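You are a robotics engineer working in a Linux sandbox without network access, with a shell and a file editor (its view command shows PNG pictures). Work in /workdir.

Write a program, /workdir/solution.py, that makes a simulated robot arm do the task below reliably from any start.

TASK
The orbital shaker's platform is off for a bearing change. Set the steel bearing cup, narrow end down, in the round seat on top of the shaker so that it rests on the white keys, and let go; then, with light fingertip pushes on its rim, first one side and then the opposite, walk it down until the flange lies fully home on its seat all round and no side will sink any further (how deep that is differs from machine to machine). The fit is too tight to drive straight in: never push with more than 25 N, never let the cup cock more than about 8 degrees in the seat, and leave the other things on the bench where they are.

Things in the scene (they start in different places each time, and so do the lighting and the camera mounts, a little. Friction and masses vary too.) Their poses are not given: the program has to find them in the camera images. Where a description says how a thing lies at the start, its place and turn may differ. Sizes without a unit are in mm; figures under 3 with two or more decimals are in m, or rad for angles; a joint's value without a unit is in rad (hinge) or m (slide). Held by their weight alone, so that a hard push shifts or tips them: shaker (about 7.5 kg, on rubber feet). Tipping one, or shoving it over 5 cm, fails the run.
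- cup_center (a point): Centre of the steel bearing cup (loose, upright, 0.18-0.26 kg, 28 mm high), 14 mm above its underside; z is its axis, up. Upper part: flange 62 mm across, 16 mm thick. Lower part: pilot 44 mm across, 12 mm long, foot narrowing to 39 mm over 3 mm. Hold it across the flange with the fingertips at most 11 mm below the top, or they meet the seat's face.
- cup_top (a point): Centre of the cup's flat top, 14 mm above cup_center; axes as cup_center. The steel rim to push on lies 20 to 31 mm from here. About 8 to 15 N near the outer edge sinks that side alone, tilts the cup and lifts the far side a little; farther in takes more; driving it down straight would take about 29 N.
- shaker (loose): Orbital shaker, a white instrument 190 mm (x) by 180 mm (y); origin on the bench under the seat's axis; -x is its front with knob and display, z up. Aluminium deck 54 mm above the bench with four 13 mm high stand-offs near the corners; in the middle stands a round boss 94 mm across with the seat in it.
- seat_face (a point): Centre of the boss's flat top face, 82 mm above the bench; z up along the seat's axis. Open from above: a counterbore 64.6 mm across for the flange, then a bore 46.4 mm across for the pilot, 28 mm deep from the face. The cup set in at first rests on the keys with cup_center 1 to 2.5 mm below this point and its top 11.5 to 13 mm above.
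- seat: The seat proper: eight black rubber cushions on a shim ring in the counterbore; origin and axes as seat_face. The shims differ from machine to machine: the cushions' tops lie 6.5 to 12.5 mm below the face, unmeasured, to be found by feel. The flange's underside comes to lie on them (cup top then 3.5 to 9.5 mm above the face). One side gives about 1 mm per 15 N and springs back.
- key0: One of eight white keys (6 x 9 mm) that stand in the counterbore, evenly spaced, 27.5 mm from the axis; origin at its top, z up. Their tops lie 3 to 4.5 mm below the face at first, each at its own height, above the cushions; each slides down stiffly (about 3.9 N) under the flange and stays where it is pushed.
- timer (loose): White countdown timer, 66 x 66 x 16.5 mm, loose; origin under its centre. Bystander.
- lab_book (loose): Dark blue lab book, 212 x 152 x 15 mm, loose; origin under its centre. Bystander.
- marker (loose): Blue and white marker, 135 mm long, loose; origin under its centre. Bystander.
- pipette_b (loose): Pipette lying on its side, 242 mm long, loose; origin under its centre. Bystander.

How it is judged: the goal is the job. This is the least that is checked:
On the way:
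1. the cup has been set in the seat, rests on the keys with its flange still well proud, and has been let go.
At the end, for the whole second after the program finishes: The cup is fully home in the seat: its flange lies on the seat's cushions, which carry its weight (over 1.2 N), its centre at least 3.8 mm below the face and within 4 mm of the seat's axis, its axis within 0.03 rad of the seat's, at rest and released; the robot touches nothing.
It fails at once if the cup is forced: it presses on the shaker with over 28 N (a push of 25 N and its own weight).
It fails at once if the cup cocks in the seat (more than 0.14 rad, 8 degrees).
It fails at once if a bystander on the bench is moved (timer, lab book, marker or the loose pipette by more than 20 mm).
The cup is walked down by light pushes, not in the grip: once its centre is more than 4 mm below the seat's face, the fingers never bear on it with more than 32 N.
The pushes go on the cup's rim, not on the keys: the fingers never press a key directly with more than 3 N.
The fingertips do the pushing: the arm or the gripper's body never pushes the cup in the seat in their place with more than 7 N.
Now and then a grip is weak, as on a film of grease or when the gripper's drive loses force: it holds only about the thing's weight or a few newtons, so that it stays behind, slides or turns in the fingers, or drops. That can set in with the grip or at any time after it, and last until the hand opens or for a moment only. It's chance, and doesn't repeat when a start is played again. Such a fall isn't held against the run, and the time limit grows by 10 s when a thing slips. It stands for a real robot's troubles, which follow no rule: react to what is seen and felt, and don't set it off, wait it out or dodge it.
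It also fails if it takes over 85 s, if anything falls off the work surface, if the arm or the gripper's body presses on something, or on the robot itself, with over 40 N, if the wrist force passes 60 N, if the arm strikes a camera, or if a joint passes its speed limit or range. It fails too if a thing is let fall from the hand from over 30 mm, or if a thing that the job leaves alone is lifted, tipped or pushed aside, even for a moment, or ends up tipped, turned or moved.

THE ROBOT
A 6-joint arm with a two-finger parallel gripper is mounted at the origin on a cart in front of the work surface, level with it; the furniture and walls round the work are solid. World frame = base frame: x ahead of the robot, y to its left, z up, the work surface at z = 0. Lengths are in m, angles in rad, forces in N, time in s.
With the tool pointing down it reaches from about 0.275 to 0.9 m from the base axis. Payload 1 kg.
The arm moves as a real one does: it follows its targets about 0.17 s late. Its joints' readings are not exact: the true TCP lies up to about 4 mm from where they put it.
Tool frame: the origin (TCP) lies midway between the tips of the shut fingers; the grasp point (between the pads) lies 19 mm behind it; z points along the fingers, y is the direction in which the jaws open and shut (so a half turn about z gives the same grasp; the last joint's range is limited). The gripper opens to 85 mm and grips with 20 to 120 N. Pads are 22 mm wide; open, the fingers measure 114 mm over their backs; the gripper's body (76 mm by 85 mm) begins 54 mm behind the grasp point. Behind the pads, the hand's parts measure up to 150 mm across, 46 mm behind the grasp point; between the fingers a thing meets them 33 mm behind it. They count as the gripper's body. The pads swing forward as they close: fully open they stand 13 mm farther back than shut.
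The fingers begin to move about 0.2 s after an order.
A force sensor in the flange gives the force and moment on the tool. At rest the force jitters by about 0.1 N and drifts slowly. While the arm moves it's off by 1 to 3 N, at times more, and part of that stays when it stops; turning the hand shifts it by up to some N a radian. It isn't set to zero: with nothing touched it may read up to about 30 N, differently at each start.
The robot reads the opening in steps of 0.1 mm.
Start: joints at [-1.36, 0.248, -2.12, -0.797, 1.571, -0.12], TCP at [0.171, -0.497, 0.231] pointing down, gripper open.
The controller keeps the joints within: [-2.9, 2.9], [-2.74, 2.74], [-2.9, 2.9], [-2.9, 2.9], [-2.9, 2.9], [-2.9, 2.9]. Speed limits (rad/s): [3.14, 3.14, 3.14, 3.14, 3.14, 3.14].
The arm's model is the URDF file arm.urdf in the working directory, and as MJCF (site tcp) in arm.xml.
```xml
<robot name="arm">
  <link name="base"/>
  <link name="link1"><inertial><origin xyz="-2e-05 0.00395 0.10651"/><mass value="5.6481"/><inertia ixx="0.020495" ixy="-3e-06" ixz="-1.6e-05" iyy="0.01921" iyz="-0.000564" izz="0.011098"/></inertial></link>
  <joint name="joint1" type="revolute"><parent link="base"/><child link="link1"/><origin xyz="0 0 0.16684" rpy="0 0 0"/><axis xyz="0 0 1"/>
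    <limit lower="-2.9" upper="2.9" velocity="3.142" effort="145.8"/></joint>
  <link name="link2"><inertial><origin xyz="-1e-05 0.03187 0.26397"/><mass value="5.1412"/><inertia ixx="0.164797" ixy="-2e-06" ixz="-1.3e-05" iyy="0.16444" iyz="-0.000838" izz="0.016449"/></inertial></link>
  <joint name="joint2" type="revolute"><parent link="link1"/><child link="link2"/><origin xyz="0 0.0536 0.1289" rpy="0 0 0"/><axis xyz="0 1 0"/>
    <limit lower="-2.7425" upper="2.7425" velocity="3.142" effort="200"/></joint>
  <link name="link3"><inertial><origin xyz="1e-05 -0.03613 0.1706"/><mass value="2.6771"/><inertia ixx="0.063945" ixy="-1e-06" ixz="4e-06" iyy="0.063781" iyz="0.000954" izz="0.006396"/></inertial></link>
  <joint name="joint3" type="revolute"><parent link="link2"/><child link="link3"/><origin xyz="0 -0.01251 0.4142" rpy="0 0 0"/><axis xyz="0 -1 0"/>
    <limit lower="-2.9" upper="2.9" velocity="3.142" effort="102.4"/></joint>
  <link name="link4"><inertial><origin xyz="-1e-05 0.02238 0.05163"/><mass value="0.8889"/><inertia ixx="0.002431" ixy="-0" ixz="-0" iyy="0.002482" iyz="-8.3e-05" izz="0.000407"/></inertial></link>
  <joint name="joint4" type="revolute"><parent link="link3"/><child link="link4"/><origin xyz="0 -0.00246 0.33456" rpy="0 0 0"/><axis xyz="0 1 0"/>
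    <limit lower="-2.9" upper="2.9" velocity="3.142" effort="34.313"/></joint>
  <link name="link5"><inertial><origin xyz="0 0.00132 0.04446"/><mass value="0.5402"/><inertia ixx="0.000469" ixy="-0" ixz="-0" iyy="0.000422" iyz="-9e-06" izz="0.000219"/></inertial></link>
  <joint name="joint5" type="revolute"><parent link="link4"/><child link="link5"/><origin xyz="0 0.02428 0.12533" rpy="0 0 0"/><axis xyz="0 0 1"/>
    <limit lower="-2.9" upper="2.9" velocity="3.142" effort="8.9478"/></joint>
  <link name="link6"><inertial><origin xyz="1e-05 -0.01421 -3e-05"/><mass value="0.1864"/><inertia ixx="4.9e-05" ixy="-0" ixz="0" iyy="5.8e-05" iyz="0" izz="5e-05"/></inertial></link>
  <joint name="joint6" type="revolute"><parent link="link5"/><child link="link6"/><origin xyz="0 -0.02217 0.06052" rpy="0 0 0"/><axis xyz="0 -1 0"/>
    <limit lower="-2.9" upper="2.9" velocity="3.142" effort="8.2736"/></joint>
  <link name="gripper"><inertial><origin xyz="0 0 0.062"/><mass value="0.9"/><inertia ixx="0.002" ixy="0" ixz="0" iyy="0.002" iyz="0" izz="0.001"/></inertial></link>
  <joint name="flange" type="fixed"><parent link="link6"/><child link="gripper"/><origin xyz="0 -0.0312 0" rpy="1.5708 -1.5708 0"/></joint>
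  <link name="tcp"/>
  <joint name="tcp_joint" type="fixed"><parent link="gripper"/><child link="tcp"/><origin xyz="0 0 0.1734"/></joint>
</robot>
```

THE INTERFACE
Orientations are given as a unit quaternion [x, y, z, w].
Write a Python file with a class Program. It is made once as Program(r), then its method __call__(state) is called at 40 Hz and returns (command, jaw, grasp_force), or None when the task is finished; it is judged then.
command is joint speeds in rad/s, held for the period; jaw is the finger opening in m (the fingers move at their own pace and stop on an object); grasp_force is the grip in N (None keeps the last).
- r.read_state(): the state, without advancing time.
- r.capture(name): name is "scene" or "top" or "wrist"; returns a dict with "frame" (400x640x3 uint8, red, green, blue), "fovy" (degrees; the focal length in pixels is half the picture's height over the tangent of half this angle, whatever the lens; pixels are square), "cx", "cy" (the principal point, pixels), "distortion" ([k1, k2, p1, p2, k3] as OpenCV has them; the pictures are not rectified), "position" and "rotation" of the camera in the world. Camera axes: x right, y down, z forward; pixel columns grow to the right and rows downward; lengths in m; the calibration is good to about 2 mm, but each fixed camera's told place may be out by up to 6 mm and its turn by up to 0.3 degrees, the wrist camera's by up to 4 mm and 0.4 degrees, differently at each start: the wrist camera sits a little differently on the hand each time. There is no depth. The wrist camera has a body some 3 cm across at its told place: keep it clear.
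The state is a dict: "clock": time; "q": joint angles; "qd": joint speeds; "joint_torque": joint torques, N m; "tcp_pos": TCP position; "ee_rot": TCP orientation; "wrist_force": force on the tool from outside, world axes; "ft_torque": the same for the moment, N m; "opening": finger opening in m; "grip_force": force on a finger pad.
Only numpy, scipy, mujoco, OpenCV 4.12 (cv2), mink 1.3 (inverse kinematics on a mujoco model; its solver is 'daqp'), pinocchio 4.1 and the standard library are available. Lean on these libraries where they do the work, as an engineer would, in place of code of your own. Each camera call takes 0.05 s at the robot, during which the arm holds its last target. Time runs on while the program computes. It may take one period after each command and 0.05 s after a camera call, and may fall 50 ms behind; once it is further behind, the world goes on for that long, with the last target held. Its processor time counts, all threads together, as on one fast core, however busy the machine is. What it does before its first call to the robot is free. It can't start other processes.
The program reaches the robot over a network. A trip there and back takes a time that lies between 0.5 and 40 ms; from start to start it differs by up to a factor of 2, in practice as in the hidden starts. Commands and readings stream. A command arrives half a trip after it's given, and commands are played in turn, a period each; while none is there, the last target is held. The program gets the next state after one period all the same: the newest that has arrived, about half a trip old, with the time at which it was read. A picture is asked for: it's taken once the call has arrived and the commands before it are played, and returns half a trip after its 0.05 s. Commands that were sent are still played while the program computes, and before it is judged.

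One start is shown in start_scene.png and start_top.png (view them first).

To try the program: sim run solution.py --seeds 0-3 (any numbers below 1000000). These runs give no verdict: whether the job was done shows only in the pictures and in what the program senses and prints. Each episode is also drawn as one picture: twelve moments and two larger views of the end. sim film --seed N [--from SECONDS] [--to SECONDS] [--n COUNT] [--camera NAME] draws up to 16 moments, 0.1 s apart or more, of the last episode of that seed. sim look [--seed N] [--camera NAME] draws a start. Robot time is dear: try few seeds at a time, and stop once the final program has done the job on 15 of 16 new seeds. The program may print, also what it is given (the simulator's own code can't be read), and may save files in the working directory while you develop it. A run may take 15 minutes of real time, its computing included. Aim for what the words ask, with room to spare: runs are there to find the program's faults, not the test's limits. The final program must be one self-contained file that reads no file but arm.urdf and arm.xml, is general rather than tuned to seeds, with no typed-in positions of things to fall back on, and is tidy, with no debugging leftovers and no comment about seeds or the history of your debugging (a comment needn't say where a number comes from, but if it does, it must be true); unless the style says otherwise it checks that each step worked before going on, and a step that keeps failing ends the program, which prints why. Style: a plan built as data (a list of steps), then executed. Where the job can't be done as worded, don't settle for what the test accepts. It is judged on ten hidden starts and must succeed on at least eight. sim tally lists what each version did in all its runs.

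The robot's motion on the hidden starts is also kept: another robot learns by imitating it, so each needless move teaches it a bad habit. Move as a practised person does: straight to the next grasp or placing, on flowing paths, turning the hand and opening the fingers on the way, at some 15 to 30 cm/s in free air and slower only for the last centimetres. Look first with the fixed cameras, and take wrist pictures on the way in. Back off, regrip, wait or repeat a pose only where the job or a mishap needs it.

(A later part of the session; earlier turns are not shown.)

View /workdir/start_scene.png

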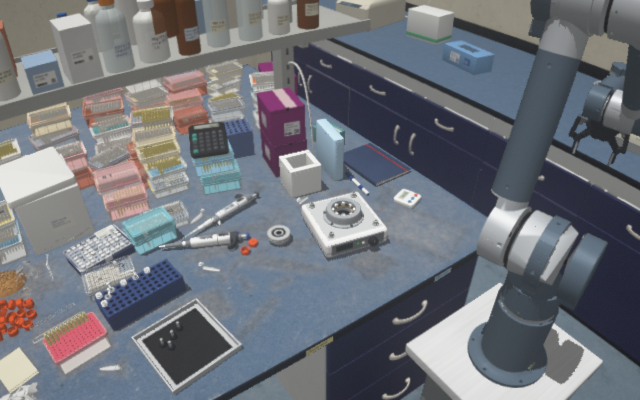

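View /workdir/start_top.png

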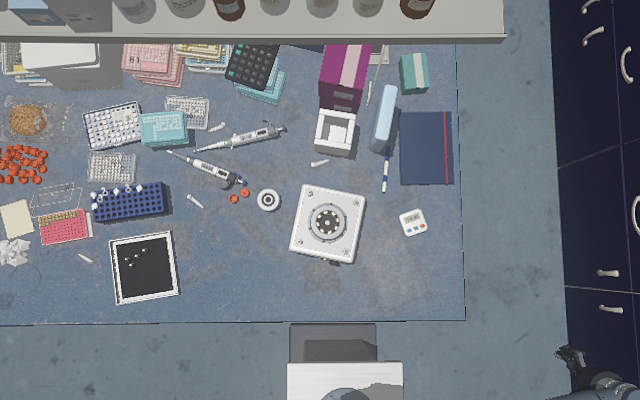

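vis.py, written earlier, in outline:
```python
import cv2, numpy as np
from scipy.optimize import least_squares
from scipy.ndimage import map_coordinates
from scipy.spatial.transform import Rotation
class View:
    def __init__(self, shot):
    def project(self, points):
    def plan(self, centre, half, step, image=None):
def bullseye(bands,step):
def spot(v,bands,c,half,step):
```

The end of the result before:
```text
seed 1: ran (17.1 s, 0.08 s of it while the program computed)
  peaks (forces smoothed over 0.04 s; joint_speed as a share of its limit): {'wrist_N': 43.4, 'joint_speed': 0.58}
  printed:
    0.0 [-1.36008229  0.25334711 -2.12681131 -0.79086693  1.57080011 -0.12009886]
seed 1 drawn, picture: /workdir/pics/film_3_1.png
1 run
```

```bash
cd /workdir; cat > t.py <<'E'
import pickle
from vis import *
np.set_printoptions(precision=2,suppress=True,linewidth=170)
log,pics,c,e=pickle.load(open('d/probe.pkl','rb'))
print(c,e)
ims=[p[0]['frame'][...,::-1] for p in pics]
cv2.imwrite('m.png',np.vstack([np.hstack(ims[i:i+3]) for i in range(0,12,3)]))
for i,(st,q,p,j) in enumerate(log):
    if i%6==0 or 490<i<512 and 0: print(i,round(st['clock'],3),p*1e3,(st['tcp_pos']-p)*1e3,st['wrist_force'],st['opening'],round(st['grip_force'],1))
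E
python t.py
```

View /workdir/m.png

View /workdir/pics/film_3_1.png

```text
[0.58 0.22 0.03] [0.45 0.   0.08]
0 0.0 [ 169.51 -491.69  224.38] [-0. -0.  0.] [ 0.99 -7.39 -3.22] 0.085359 0.0
6 0.333 [ 170.24 -490.41  224.2 ] [-0.78 -1.18  0.03] [ 1.13 -7.   -3.33] 0.085359 0.0
12 0.483 [ 173.89 -484.06  223.34] [-4.36 -7.71  1.56] [ 0.83 -6.3  -3.76] 0.085026 0.0
18 0.633 [ 182.11 -469.73  221.41] [ -8.67 -19.71   7.01] [ 0.63 -7.45 -3.63] 0.085026 0.0
24 0.783 [ 195.86 -445.78  218.16] [-14.62 -31.04   9.5 ] [ 0.54 -7.39 -3.81] 0.085026 0.0
30 0.933 [ 215.46 -411.63  213.54] [-21.2  -43.57  11.52] [-0.79 -7.69 -3.73] 0.085026 0.0
36 1.083 [ 240.7  -367.66  207.58] [-27.62 -56.07  13.33] [-1.04 -7.84 -2.25] 0.085026 0.0
42 1.233 [ 270.91 -315.02  200.45] [-33.08 -67.4   14.95] [-0.73 -7.51 -3.19] 0.085026 0.0
48 1.383 [ 305.1  -255.46  192.39] [-37.15 -76.7   16.25] [ 1.13 -7.28 -2.02] 0.085026 0.0
54 1.533 [ 341.99 -191.19  183.68] [-39.62 -83.31  17.14] [-1.75 -7.23 -2.61] 0.085026 0.0
60 1.683 [ 380.13 -124.73  174.68] [-39.99 -87.24  19.47] [-2.07 -8.55 -2.75] 0.085026 0.0
66 1.833 [418.03 -58.71 165.74] [-40.31 -86.68  19.05] [-1.57 -7.97  0.19] 0.085026 0.0
72 1.983 [454.17   4.25 157.22] [-39.46 -82.68  17.88] [-3.09 -8.63 -2.32] 0.085026 0.0
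78 2.133 [487.16  61.74 149.43] [-36.01 -75.8   17.16] [-5.11 -5.96 -4.01] 0.085026 0.0
84 2.283 [515.81 111.66 142.67] [-29.8  -66.05  17.32] [-1.74 -7.71 -1.53] 0.085026 0.0
90 2.433 [539.22 152.44 137.15] [-24.41 -54.06  15.51] [-4.72 -9.94 -3.35] 0.085026 0.0
96 2.633 [556.87 183.19 132.98] [-15.8  -35.8   12.75] [-4.18 -8.55 -2.46] 0.085026 0.0
102 2.842 [568.71 203.82 130.19] [ -6.3  -17.6   10.48] [-3.65 -7.56 -3.08] 0.085026 0.0
108 2.992 [575.27 215.24 128.64] [ -4.16 -13.73   9.63] [-5.54 -8.7  -3.57] 0.085026 0.0
114 3.192 [577.72 219.52 128.07] [ 1.98 -3.96  7.93] [-4.59 -8.74 -3.92] 0.085026 0.0
120 3.342 [578. 220. 128.] [ 4.35 -0.27  7.44] [-5.54 -8.25 -3.56] 0.085026 0.0
126 3.492 [578. 220. 128.] [5.22 1.   7.28] [-5.02 -8.46 -3.29] 0.085026 0.0
132 3.642 [578. 220. 128.] [5.43 1.26 7.28] [-4.58 -8.1  -3.45] 0.085026 0.0
138 3.792 [578. 220. 128.] [5.48 1.36 7.26] [-4.84 -7.9  -3.54] 0.085026 0.0
144 3.992 [578.   220.   127.84] [5.49 1.43 7.4 ] [-5.02 -8.05 -3.41] 0.085026 0.0
150 4.142 [578.   220.   120.75] [ 5.5   1.47 14.21] [-4.87 -7.76 -2.96] 0.085026 0.0
156 4.292 [578.   220.   101.12] [ 6.25  1.72 28.32] [-5.03 -7.93 -2.37] 0.085026 0.0
162 4.442 [578.   220.    77.26] [ 7.    1.92 35.46] [-4.99 -8.94 -2.17] 0.085026 0.0
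168 4.592 [578.   220.    61.41] [ 6.48  1.75 27.88] [-4.94 -8.97 -2.45] 0.085026 0.0
174 4.742 [578. 220.  58.] [ 5.87  1.56 13.44] [-3.99 -8.2  -3.63] 0.085026 0.0
180 4.892 [578. 220.  58.] [6.28 1.69 8.12] [-4.65 -8.4  -2.76] 0.085026 0.0
186 5.042 [578. 220.  58.] [6.6  1.78 7.79] [-4.96 -8.53 -2.44] 0.085026 0.0
192 5.192 [578. 220.  58.] [6.39 1.72 7.44] [-4.89 -8.52 -2.17] 0.085026 0.0
198 5.342 [578.   220.    57.99] [6.23 1.68 7.18] [-4.77 -8.28 -2.56] 0.085026 0.0
204 5.542 [578.   220.    54.77] [ 6.18  1.67 10.18] [-4.46 -8.2  -2.1 ] 0.085026 0.0
210 5.692 [578.   220.    43.56] [ 6.37  1.73 18.84] [-5.2  -8.5  -2.57] 0.085026 0.0
216 5.842 [578.   220.    28.44] [ 5.6   1.52 23.64] [-4.58 -8.36 -2.52] 0.085026 0.0
222 5.992 [578.   220.    17.23] [ 4.31  1.18 19.59] [-6.47 -9.12 -3.15] 0.085026 0.0
228 6.142 [578.   220.    14.01] [ 5.22  1.4  11.66] [-5.03 -7.86 -3.42] 0.085026 0.0
234 6.292 [578. 220.  14.] [5.89 1.59 7.39] [-5.36 -8.01 -3.36] 0.085026 0.0
240 6.442 [578. 220.  14.] [6.52 1.76 7.19] [-5.47 -8.06 -3.16] 0.085026 0.0
246 6.592 [578. 220.  14.] [6.52 1.76 7.02] [-5.3  -8.16 -3.2 ] 0.085026 0.0
252 6.792 [578. 220.  14.] [6.45 1.74 6.83] [-5.   -8.15 -3.05] 0.085026 0.0
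258 6.942 [578. 220.  14.] [6.43 1.73 6.77] [-5.   -7.84 -3.02] 0.072816 0.0
264 7.092 [578. 220.  14.] [10.84  2.49 10.4 ] [-0.31 -9.56  5.84] 0.051171 5.2
270 7.242 [578. 220.  14.] [12.87 14.11 17.46] [-20.72   2.58  35.84] 0.028527 40.0
276 7.392 [578. 220.  14.] [13.69 15.64 18.56] [-19.02   3.49  35.38] 0.025641 40.2
282 7.542 [578. 220.  14.] [13.68 15.64 18.56] [-18.99   3.46  35.2 ] 0.025641 40.1
288 7.742 [578.   220.    14.81] [13.68 15.64 17.75] [-18.82   3.55  35.44] 0.025641 40.1
294 7.892 [578.   220.    29.87] [13.42 15.1   2.96] [-16.61   2.99  28.13] 0.025641 37.8
300 8.042 [578.   220.    64.34] [ 13.26  11.07 -22.49] [-10.16  -0.2   12.15] 0.012432 35.1
306 8.192 [578.   220.   102.29] [  5.91   3.02 -41.43] [-5.2  -8.74 -6.46] 0.0 0.0
312 8.342 [578.   220.   124.61] [  6.63   3.54 -25.88] [ -4.7  -10.22  -3.32] 0.0 0.0
318 8.492 [578. 220. 128.] [ 6.23  3.61 -3.53] [-3.89 -8.65 -2.75] 0.0 0.0
324 8.642 [578. 220. 128.] [4.74 2.95 3.77] [-5.34 -8.34 -3.16] 0.0 0.0
330 8.792 [578. 220. 128.] [4.77 1.95 5.3 ] [-4.75 -7.85 -3.44] 0.0 0.0
336 9.0 [577.66 219.42 128.  ] [5.6  2.03 6.53] [-5.14 -8.26 -3.29] 0.0 0.0
342 9.15 [570.84 207.72 128.  ] [12.76 13.13  7.39] [-4.68 -8.03 -3.1 ] 0.0 0.0
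348 9.3 [553.03 177.2  128.  ] [24.64 33.74  7.31] [-3.75 -6.35 -3.21] 0.0 0.0
354 9.45 [528.39 134.95 128.  ] [34.49 49.31  7.34] [-4.96 -6.51 -3.36] 0.0 0.0
360 9.65 [505.21  95.21 128.  ] [28.05 35.63  7.29] [ -4.94 -10.51  -2.89] 0.0 0.0
366 9.8 [490.95  70.77 128.  ] [25.55 30.68  7.63] [-4.64 -9.52 -0.85] 0.0 0.0
372 9.95 [487.28  64.49 128.  ] [14.57 12.31  7.28] [-5.17 -9.17 -3.99] 0.0 0.0
378 10.1 [487.27  64.46 128.  ] [8.3  2.24 6.94] [-4.35 -8.5  -3.22] 0.0 0.0
384 10.25 [487.27  64.46 128.  ] [6.73 0.52 6.43] [-4.34 -8.47 -3.11] 0.0 0.0
390 10.4 [487.27  64.46 128.  ] [6.25 0.25 6.19] [-4.3  -8.14 -3.11] 0.0 0.0
396 10.55 [487.27  64.46 128.  ] [6.07 0.16 6.09] [-4.16 -8.14 -3.03] 0.0 0.0
402 10.75 [483.2   57.49 128.  ] [10.01  6.96  6.04] [-4.04 -7.87 -3.08] 0.0 0.0
408 10.9 [468.2   31.77 128.  ] [21.5  26.42  6.14] [-4.06 -6.88 -2.44] 0.0 0.0
414 11.05 [454.54   8.36 128.  ] [22.71 27.94  5.92] [-5.75 -8.13 -1.88] 0.0 0.0
420 11.2 [452.   4. 128.] [12.08  9.31  5.83] [-5.72 -8.95 -2.59] 0.0 0.0
426 11.35 [452.   4. 128.] [7.26 0.77 5.92] [-4.38 -7.88 -3.33] 0.0 0.0
432 11.5 [452.   4. 128.] [ 6.36 -0.41  5.78] [-4.44 -8.34 -3.12] 0.0 0.0
438 11.65 [452.   4. 128.] [ 6.1  -0.54  5.69] [-4.27 -8.33 -3.16] 0.0 0.0
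444 11.85 [452.   4. 125.] [ 6.   -0.67  8.66] [-4.45 -8.54 -3.03] 0.0 0.0
450 12.0 [452.   4. 125.] [ 6.95 -0.84  8.82] [-3.87 -9.06 -3.22] 0.0 0.0
456 12.15 [452.   4. 125.] [ 6.31 -0.83  6.87] [-4.69 -8.52 -3.13] 0.0 0.0
462 12.3 [452.   4. 125.] [ 6.17 -0.81  6.18] [-4.73 -8.16 -2.5 ] 0.0 0.0
468 12.45 [452.   4. 125.] [ 6.06 -0.8   5.85] [-4.8  -8.64 -2.38] 0.0 0.0
474 12.6 [452.   4. 125.] [ 6.01 -0.79  5.71] [-4.96 -8.47 -2.24] 0.0 0.0
480 12.75 [452.    4.  124.5] [ 5.99 -0.79  6.14] [-5.23 -8.49 -2.27] 0.0 0.0
486 12.9 [452.    4.  123.9] [ 6.02 -0.79  6.35] [-4.5  -8.06 -2.45] 0.0 0.0
492 13.05 [452.    4.  123.3] [ 5.98 -0.79  6.33] [-5.06 -8.46 -2.27] 0.0 0.0
498 13.2 [452.    4.  122.7] [ 5.99 -0.79  6.33] [-5.17 -8.71 -2.34] 0.0 0.0
504 13.35 [452.    4.  122.1] [ 6.   -0.79  6.33] [-4.58 -8.22 -2.42] 0.0 0.0
510 13.5 [452.    4.  121.5] [ 6.   -0.79  6.33] [-4.92 -8.25 -2.26] 0.0 0.0
516 13.65 [452.   4. 121.] [ 6.01 -0.79  6.23] [-4.44 -8.24 -2.67] 0.0 0.0
522 13.8 [452.   4. 121.] [ 5.97 -0.79  5.69] [-4.54 -8.13 -2.95] 0.0 0.0
528 13.95 [452.   4. 121.] [ 6.02 -0.79  5.62] [-4.73 -8.1  -2.95] 0.0 0.0
534 14.1 [452.   4. 121.] [ 6.02 -0.8   5.61] [-4.95 -7.85 -2.98] 0.0 0.0
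540 14.25 [452.    4.  121.2] [ 6.01 -0.79  5.41] [-4.69 -7.92 -2.9 ] 0.0 0.0
546 14.4 [452.    4.  121.8] [ 6.01 -0.79  4.81] [-4.63 -7.96 -3.02] 0.0 0.0
552 14.55 [452.    4.  122.4] [ 6.01 -0.79  4.21] [-4.71 -8.03 -3.07] 0.0 0.0
558 14.7 [452.   4. 123.] [ 5.89 -0.77  4.  ] [-4.22 -7.99 -2.95] 0.0 0.0
564 14.85 [452.    4.  123.6] [ 5.54 -0.74  4.25] [-4.82 -7.95 -2.73] 0.0 0.0
570 15.0 [452.    4.  124.2] [ 5.27 -0.7   4.38] [-4.64 -8.44 -3.04] 0.0 0.0
576 15.15 [452.    4.  124.8] [ 5.02 -0.66  4.35] [-5.1  -8.8  -3.25] 0.0 0.0
582 15.3 [452.   4. 125.] [ 5.49 -0.72  5.04] [-5.32 -8.1  -3.76] 0.0 0.0
588 15.45 [452.   4. 125.] [ 5.75 -0.76  5.46] [-4.79 -8.71 -3.41] 0.0 0.0
594 15.6 [452.   4. 125.] [ 5.85 -0.77  5.54] [-4.9  -8.68 -3.59] 0.0 0.0
600 15.75 [452.   4. 125.] [ 5.91 -0.78  5.58] [-5.2  -8.39 -3.68] 0.0 0.0
```

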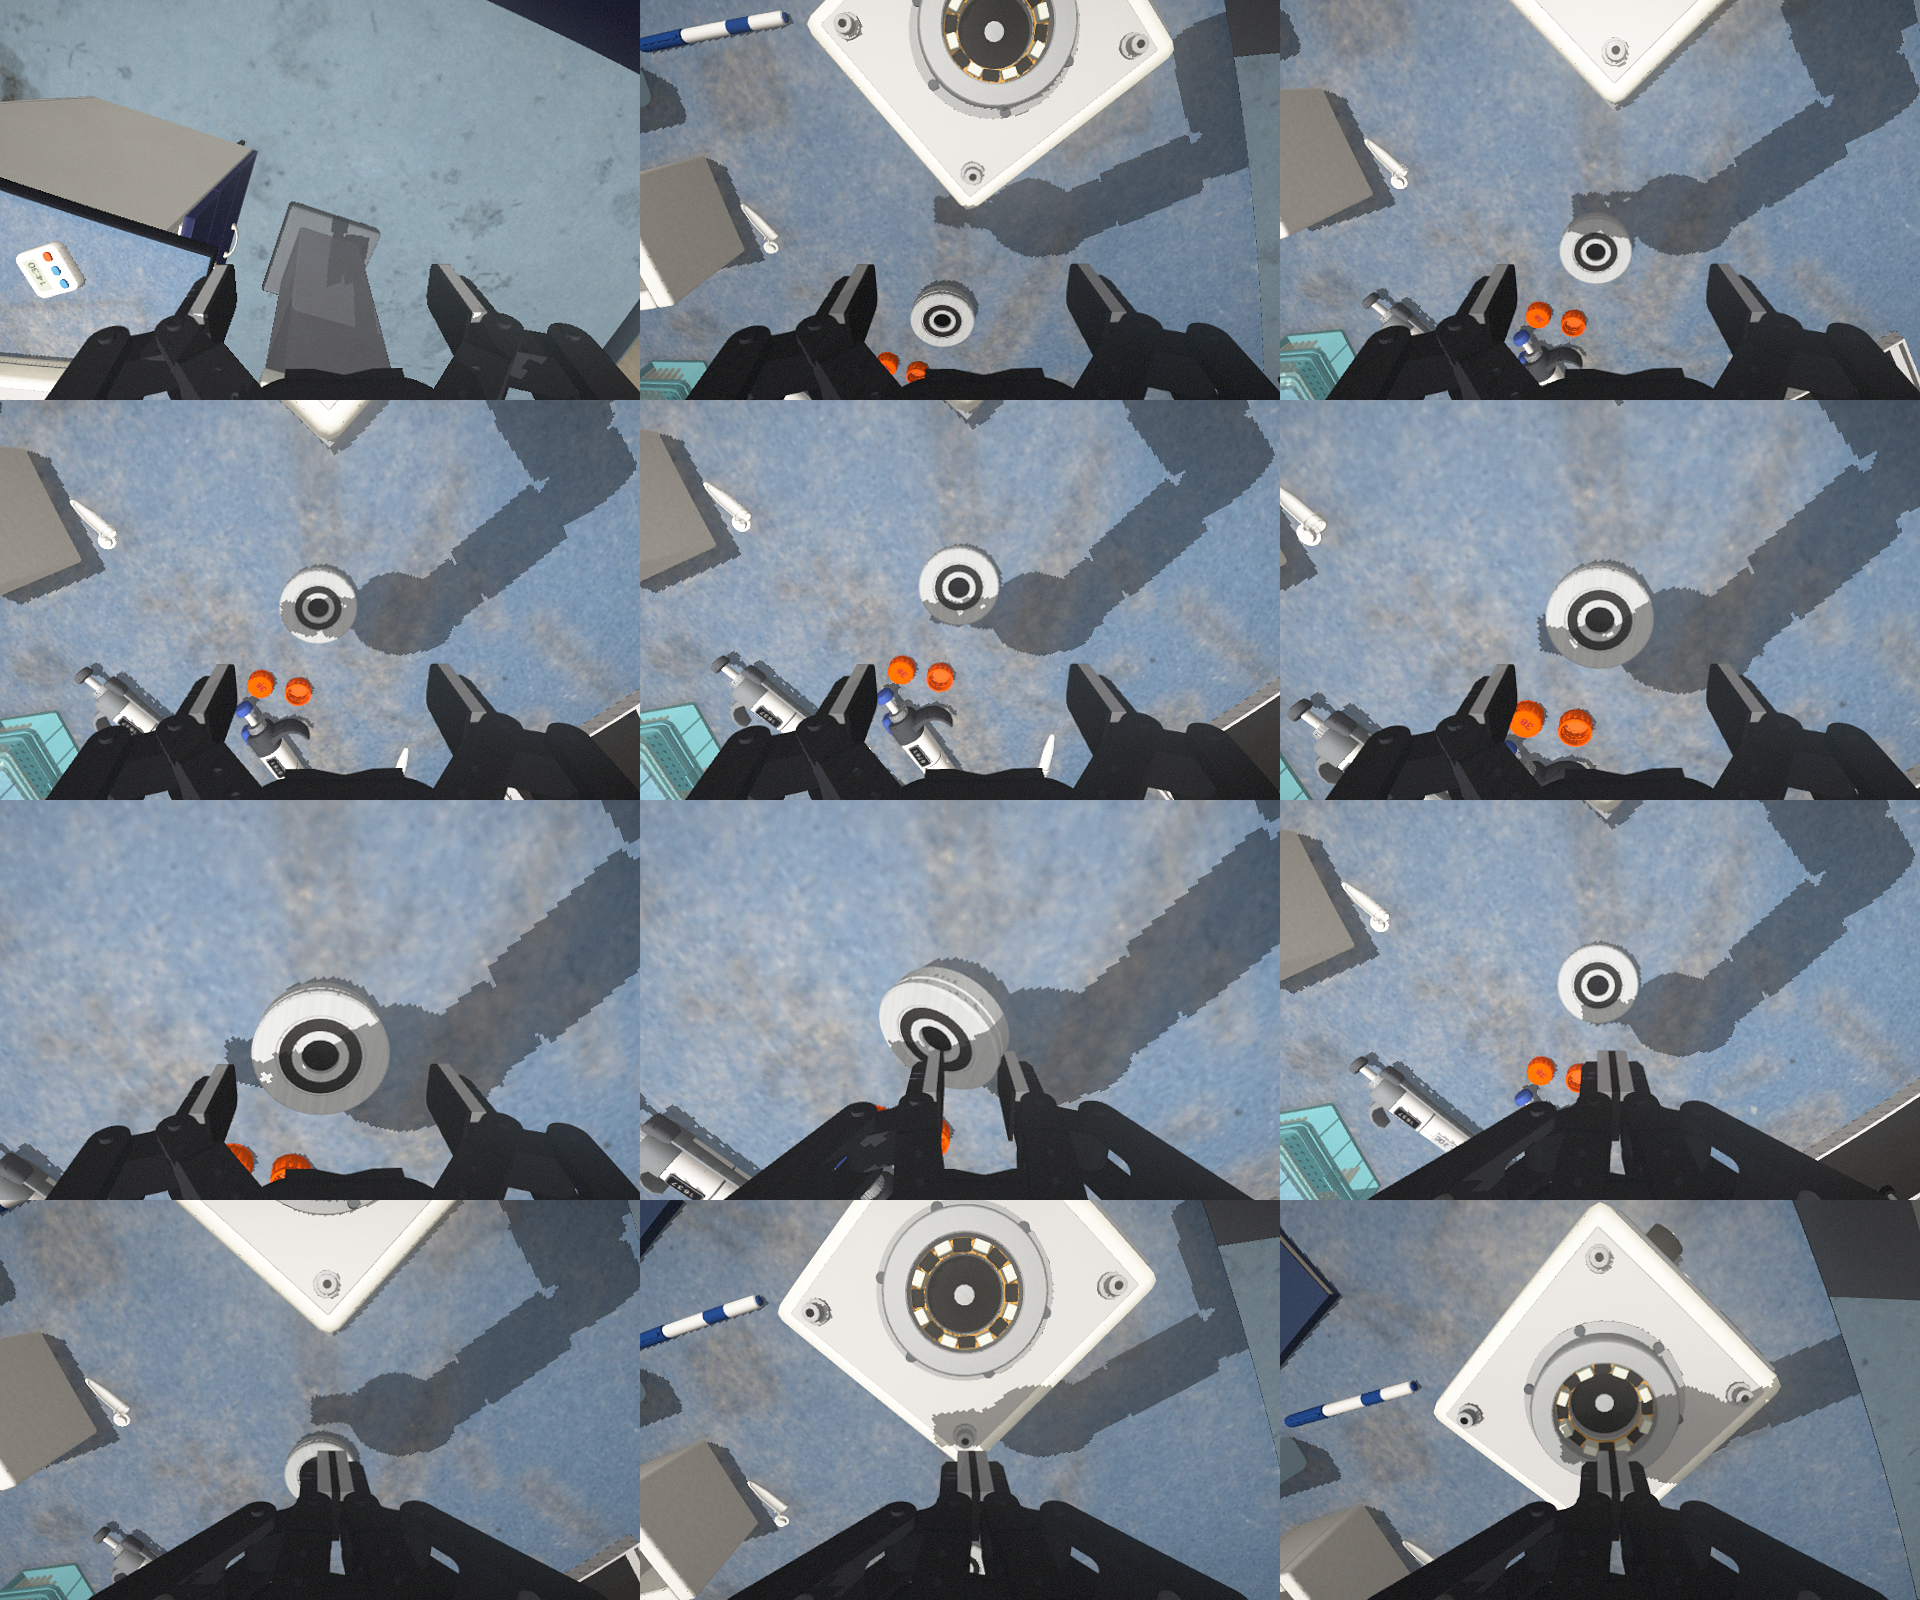

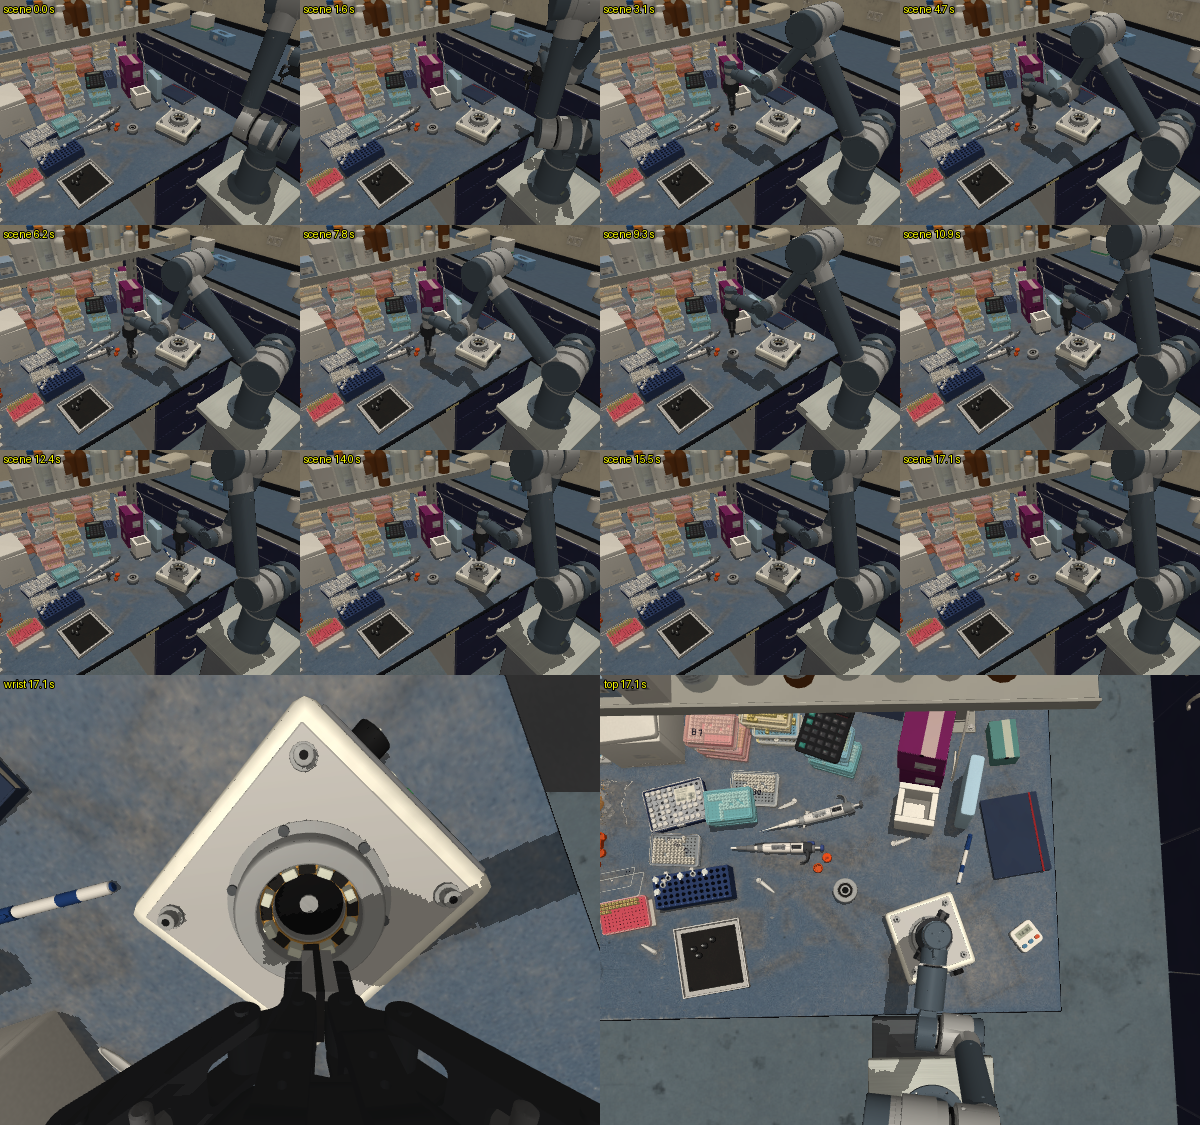

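```bash
cd /workdir; cat > t.py <<'E'
import pickle,mujoco
from vis import *
np.set_printoptions(precision=2,suppress=True,linewidth=190)
log,pics,c,e=pickle.load(open('d/probe.pkl','rb'))
m=mujoco.MjModel.from_xml_path('arm.xml');d=mujoco.MjData(m)
q0=np.array([-1.36, 0.248, -2.12, -0.797, 1.571, -0.12]);off=log[0][0]['q']-q0
for i in [0,1,2,3,4,5,138,144,198,252,264,270,282,294,330,396,438,*range(440,462),474,*range(480,604,6)]:
    st,q,p,j=log[i];d.qpos[:]=st['q'];mujoco.mj_forward(m,d);J=np.zeros((6,6));mujoco.mj_jacSite(m,d,J[:3],J[3:],0)
    print(i,round(st['clock'],3),(st['q']-(q-off))*1e3,st['joint_torque']-d.qfrc_bias,(J[:3]@(st['q']-(q-off)))*1e3)
    if i==282:
        F=np.r_[st['wrist_force']-log[252][0]['wrist_force'],st['ft_torque']-log[252][0]['ft_torque']];print('F',F,J.T@F,J[:3].T@F[:3])
for sh,a,b in pics:
    R=Rotation.from_quat(b['ee_rot']);print(a['clock'],b['clock'],R.inv().apply(sh['position']-b['tcp_pos'])*1e3,(R.inv()*Rotation.from_quat(sh['rotation'])).as_rotvec()*1e3)
E
python t.py
```

```text
0 0.0 [-0.09  5.35 -6.8   6.14 -0.2  -0.11] [-0.06 -0.44 -0.11 -0.1   0.02  0.  ] [-1.14  4.87 -6.68]
1 0.208 [-0.15  5.67 -7.12  6.53 -0.22 -0.19] [-0.06 -0.44 -0.12 -0.1   0.01 -0.  ] [-1.23  5.12 -7.04]
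2 0.233 [-0.26  5.6  -6.71  6.39 -0.21 -0.39] [-0.06 -0.45 -0.12 -0.1   0.    0.  ] [-1.23  4.88 -6.82]
3 0.258 [-0.47  5.57 -6.06  6.27 -0.23 -0.77] [-0.03 -0.47 -0.14 -0.1   0.01  0.01] [-1.26  4.51 -6.52]
4 0.283 [-0.81  5.77 -5.38  6.43 -0.24 -1.4 ] [ 0.04 -0.55 -0.19 -0.11  0.01  0.  ] [-1.38  4.18 -6.37]
5 0.308 [-1.31  6.29 -4.73  6.99 -0.24 -2.31] [ 0.22 -0.73 -0.33 -0.12  0.01  0.03] [-1.6   3.96 -6.47]
138 3.792 [-0.25 -0.54 -0.19  0.11 -0.19 -0.08] [ 4.74  7.47  3.36  1.58 -0.47  0.28] [ 0.03 -0.2   0.24]
144 3.992 [-0.14 -0.77  0.01  0.57 -0.2  -0.08] [ 4.74  7.48  3.37  1.57 -0.47  0.27] [ 0.04 -0.13  0.37]
198 5.342 [-0.07 -0.77  0.18  0.28 -0.2  -0.08] [ 4.44  7.55 -3.4  -1.57 -0.47  0.24] [ 0.23 -0.03  0.49]
252 6.792 [-0.07 -0.6  -0.01  0.15 -0.2  -0.08] [ 4.06  7.62  3.29 -1.56 -0.47  0.19] [ 0.15 -0.05  0.34]
264 7.092 [ 1.63 -1.61  4.71 -7.64 -6.68 -0.51] [ 1.26  8.3  -0.7   1.25  0.36  0.18] [4.51 0.71 3.94]
270 7.242 [  6.82  -8.24   7.04 -18.35  25.97   0.75] [-7.08 16.66 -2.99  4.02 -2.74  0.14] [ 6.37 12.33 11.2 ]
282 7.542 [  8.19  -8.75   8.7  -19.61  27.74   0.73] [-5.32 15.07 -3.82  4.   -2.99  0.14] [ 7.12 13.87 12.35]
F [-13.99  11.61  38.25   2.39   2.44   0.12] [ 10.29 -19.77   4.87  -3.62   6.59   0.09] [ 10.17 -21.48   6.58  -5.33   3.63  -0.  ]
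294 7.892 [  7.96  28.36  13.72 -50.56  26.37   0.54] [-5.31  7.33 -5.66  6.35 -3.    0.14] [ 6.88 13.33 -3.45]
330 8.792 [ 1.13  2.81 -1.   -2.1  -0.64  0.09] [-4.59 -7.28  3.31  1.58 -0.14  0.06] [-0.68  0.39 -1.73]
396 10.55 [ 0.27 -0.36  0.4   0.46 -0.35 -0.07] [-4.72 -7.02 -3.39 -1.57  0.46 -0.27] [0.15 0.05 0.22]
438 11.65 [ 0.48 -0.27  0.35  0.25 -0.18 -0.  ] [-4.75 -7.22 -3.37 -1.58  0.42 -0.27] [0.17 0.16 0.18]
440 11.7 [ 0.4  -0.29  0.26  0.22 -0.19 -0.07] [-4.75 -7.22 -3.37 -1.58  0.43 -0.27] [0.13 0.12 0.17]
441 11.725 [ 0.36 -0.3   0.22  0.2  -0.19 -0.09] [-4.75 -7.22 -3.38 -1.58  0.43 -0.27] [0.11 0.11 0.16]
442 11.75 [ 0.32 -0.31  0.19  0.2  -0.19 -0.1 ] [-4.75 -7.21 -3.38 -1.58  0.43 -0.27] [0.1  0.09 0.16]
443 11.775 [  0.28 -11.09   2.1   12.89  -0.19  -0.11] [-4.74 -7.21 -3.38 -1.58  0.43 -0.27] [0.05 0.08 3.19]
444 11.85 [  0.17 -11.11   2.04  12.89  -0.18  -0.13] [-4.74 -7.21 -3.38 -1.58  0.43 -0.27] [0.02 0.03 3.18]
445 11.875 [  0.14 -11.11   2.01  12.83  -0.19  -0.13] [-4.74 -1.65 -3.58 -1.86  0.42 -0.27] [0.02 0.02 3.19]
446 11.9 [  0.11 -11.06   1.83  11.97  -0.18  -0.13] [-4.74  7.   -3.57 -1.92  0.42 -0.27] [ 0.11 -0.    3.27]
447 11.925 [  0.09 -10.99   1.51  10.15  -0.21  -0.12] [-4.74  9.37 -3.35 -1.73  0.43 -0.27] [ 0.32 -0.05  3.49]
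448 11.95 [  0.1  -10.64   1.28   7.86  -0.21  -0.13] [-4.81  9.37 -3.31 -1.48  0.42 -0.28] [ 0.65 -0.09  3.71]
449 11.975 [ 0.12 -9.75  1.25  5.84 -0.12 -0.13] [-4.91  8.89 -3.59 -1.31  0.42 -0.27] [ 0.94 -0.1   3.68]
450 12.0 [ 0.05 -8.53  1.13  4.48 -0.16 -0.13] [-4.83  7.74 -3.77 -1.34  0.43 -0.28] [ 0.98 -0.14  3.35]
451 12.025 [-0.03 -7.34  0.8   3.71 -0.24 -0.13] [-4.64  6.78 -3.56 -1.5   0.42 -0.26] [ 0.79 -0.17  2.86]
452 12.05 [-0.05 -6.3   0.45  3.19 -0.22 -0.12] [-4.61  6.39 -3.21 -1.62  0.43 -0.26] [ 0.55 -0.15  2.38]
453 12.075 [-0.03 -5.4   0.22  2.67 -0.16 -0.13] [-4.73  6.32 -3.09 -1.65  0.42 -0.27] [ 0.4  -0.1   2.01]
454 12.1 [-0.04 -4.64  0.13  2.13 -0.16 -0.12] [-4.78  6.38 -3.15 -1.63  0.42 -0.27] [ 0.35 -0.1   1.74]
455 12.125 [-0.08 -4.03  0.1   1.63 -0.2  -0.12] [-4.71  6.53 -3.26 -1.59  0.42 -0.27] [ 0.34 -0.13  1.55]
456 12.15 [-0.09 -3.51  0.11  1.23 -0.2  -0.12] [-4.69  6.67 -3.35 -1.56  0.42 -0.26] [ 0.35 -0.13  1.39]
457 12.175 [-0.08 -3.07  0.12  0.93 -0.18 -0.12] [-4.72  6.78 -3.39 -1.56  0.41 -0.27] [ 0.35 -0.13  1.25]
458 12.2 [-0.09 -2.69  0.11  0.73 -0.18 -0.13] [-4.75  6.85 -3.39 -1.56  0.41 -0.26] [ 0.33 -0.12  1.11]
459 12.225 [-0.1  -2.37  0.1   0.6  -0.19 -0.12] [-4.74  6.88 -3.38 -1.57  0.42 -0.26] [ 0.3  -0.13  0.99]
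460 12.25 [-0.1  -2.09  0.09  0.5  -0.19 -0.13] [-4.73  6.92 -3.37 -1.57  0.42 -0.26] [ 0.27 -0.12  0.88]
461 12.275 [-0.1  -1.85  0.08  0.43 -0.19 -0.12] [-4.73  6.94 -3.37 -1.58  0.42 -0.26] [ 0.24 -0.12  0.78]
474 12.6 [-0.1  -0.58  0.02  0.19 -0.18 -0.13] [-4.73  7.11 -3.38 -1.57  0.41 -0.25] [ 0.06 -0.1   0.23]
480 12.75 [-0.09 -2.2   0.33  2.27 -0.19 -0.12] [-4.75  7.48 -3.41 -1.72  0.4  -0.25] [ 0.03 -0.09  0.66]
486 12.9 [-0.1  -2.93  0.46  3.02 -0.18 -0.13] [-4.75  7.29 -3.41 -1.58  0.4  -0.24] [ 0.05 -0.09  0.88]
492 13.05 [-0.1  -2.99  0.46  3.25 -0.19 -0.13] [-4.76  7.18 -3.39 -1.59  0.41 -0.24] [ 0.02 -0.09  0.87]
498 13.2 [-0.1  -3.01  0.47  3.29 -0.18 -0.12] [-4.76  7.17 -3.38 -1.59  0.39 -0.23] [ 0.02 -0.09  0.87]
504 13.35 [-0.1  -3.03  0.47  3.3  -0.19 -0.13] [-4.76  7.19 -3.39 -1.59  0.4  -0.23] [ 0.02 -0.09  0.88]
510 13.5 [-0.1  -3.04  0.46  3.3  -0.19 -0.13] [-4.76  7.18 -3.38 -1.59  0.4  -0.21] [ 0.02 -0.09  0.88]
516 13.65 [-0.1  -2.68  0.4   2.87 -0.18 -0.13] [-4.77  7.18 -3.38 -1.58  0.39 -0.22] [ 0.03 -0.09  0.79]
522 13.8 [-0.1  -0.88  0.09  0.9  -0.19 -0.13] [-4.76  6.86 -3.34 -1.58  0.39 -0.22] [-0.01 -0.09  0.25]
528 13.95 [-0.1  -0.49  0.04  0.3  -0.19 -0.12] [-4.76  7.11 -3.37 -1.56  0.38 -0.2 ] [ 0.03 -0.09  0.18]
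534 14.1 [-0.1  -0.45  0.01  0.21 -0.19 -0.13] [-4.77  7.14 -3.37 -1.57  0.38 -0.2 ] [ 0.03 -0.09  0.17]
540 14.25 [-0.1   0.29 -0.11 -0.65 -0.18 -0.13] [-4.77  7.15 -3.38 -1.58  0.37 -0.2 ] [ 0.03 -0.09 -0.04]
546 14.4 [-0.1   2.46 -0.46 -3.18 -0.19 -0.12] [-4.77  3.02 -3.1  -0.97  0.38 -0.18] [ 0.03 -0.09 -0.64]
552 14.55 [-0.1   4.63 -0.82 -5.7  -0.19 -0.13] [-4.77 -5.5  -2.41  0.64  0.37 -0.19] [ 0.04 -0.09 -1.25]
558 14.7 [-0.08  5.18 -1.16 -6.39 -0.16 -0.12] [-4.77 -7.45 -1.39  1.62  0.37 -0.19] [-0.08 -0.06 -1.46]
564 14.85 [-0.1   3.66 -1.57 -4.67 -0.2  -0.12] [-4.77 -7.1  -0.04  1.6   0.36 -0.18] [-0.43 -0.03 -1.21]
570 15.0 [-0.1   2.77 -1.97 -3.79 -0.18 -0.13] [-4.78 -7.18  1.66  1.6   0.37 -0.17] [-0.69  0.   -1.09]
576 15.15 [-0.1   2.41 -2.37 -3.34 -0.18 -0.13] [-4.78 -7.22  3.7   1.6   0.37 -0.16] [-0.94  0.04 -1.13]
582 15.3 [-0.09  0.85 -1.23 -1.55 -0.18 -0.13] [-4.78 -6.94  3.18  1.6   0.36 -0.16] [-0.47 -0.02 -0.44]
588 15.45 [-0.1  -0.21 -0.52 -0.2  -0.19 -0.13] [-4.79 -7.08  3.25  1.58  0.35 -0.15] [-0.21 -0.06 -0.02]
594 15.6 [-0.1  -0.34 -0.24  0.11 -0.19 -0.13] [-4.79 -7.21  3.26  1.58  0.35 -0.15] [-0.1  -0.07  0.06]
600 15.75 [-0.1  -0.36 -0.11  0.18 -0.18 -0.12] [-4.79 -7.21  3.28  1.58  0.34 -0.15] [-0.05 -0.08  0.1 ]
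0.0 0.1 [  76.87  -10.67 -139.59] [-242.58 -241.23 1557.69]
2.4333 2.4833 [  94.65  -10.24 -142.91] [-242.29 -237.03 1539.89]
2.7333 2.7917 [  87.59  -11.17 -141.9 ] [-241.72 -238.12 1547.54]
3.0417 3.0917 [  81.91  -10.87 -141.12] [-241.8  -239.13 1552.97]
3.9167 3.9667 [  77.13  -10.69 -140.45] [-241.2  -239.57 1557.83]
5.3417 5.3917 [  77.11  -10.7  -140.5 ] [-241.21 -239.67 1557.8 ]
6.5917 6.6417 [  77.11  -10.69 -140.5 ] [-241.2  -239.65 1557.8 ]
7.6417 7.6917 [  77.12  -10.69 -140.45] [-241.23 -239.56 1557.83]
8.8917 8.95 [  77.05  -10.56 -140.16] [-241.23 -239.19 1557.63]
9.575 9.625 [  61.12  -10.48 -140.24] [-241.94 -239.45 1557.24]
10.575 10.625 [  77.08  -10.7  -140.46] [-241.17 -239.58 1557.75]
11.775 11.825 [  77.08  -10.69 -140.45] [-241.2  -239.57 1557.75]
```

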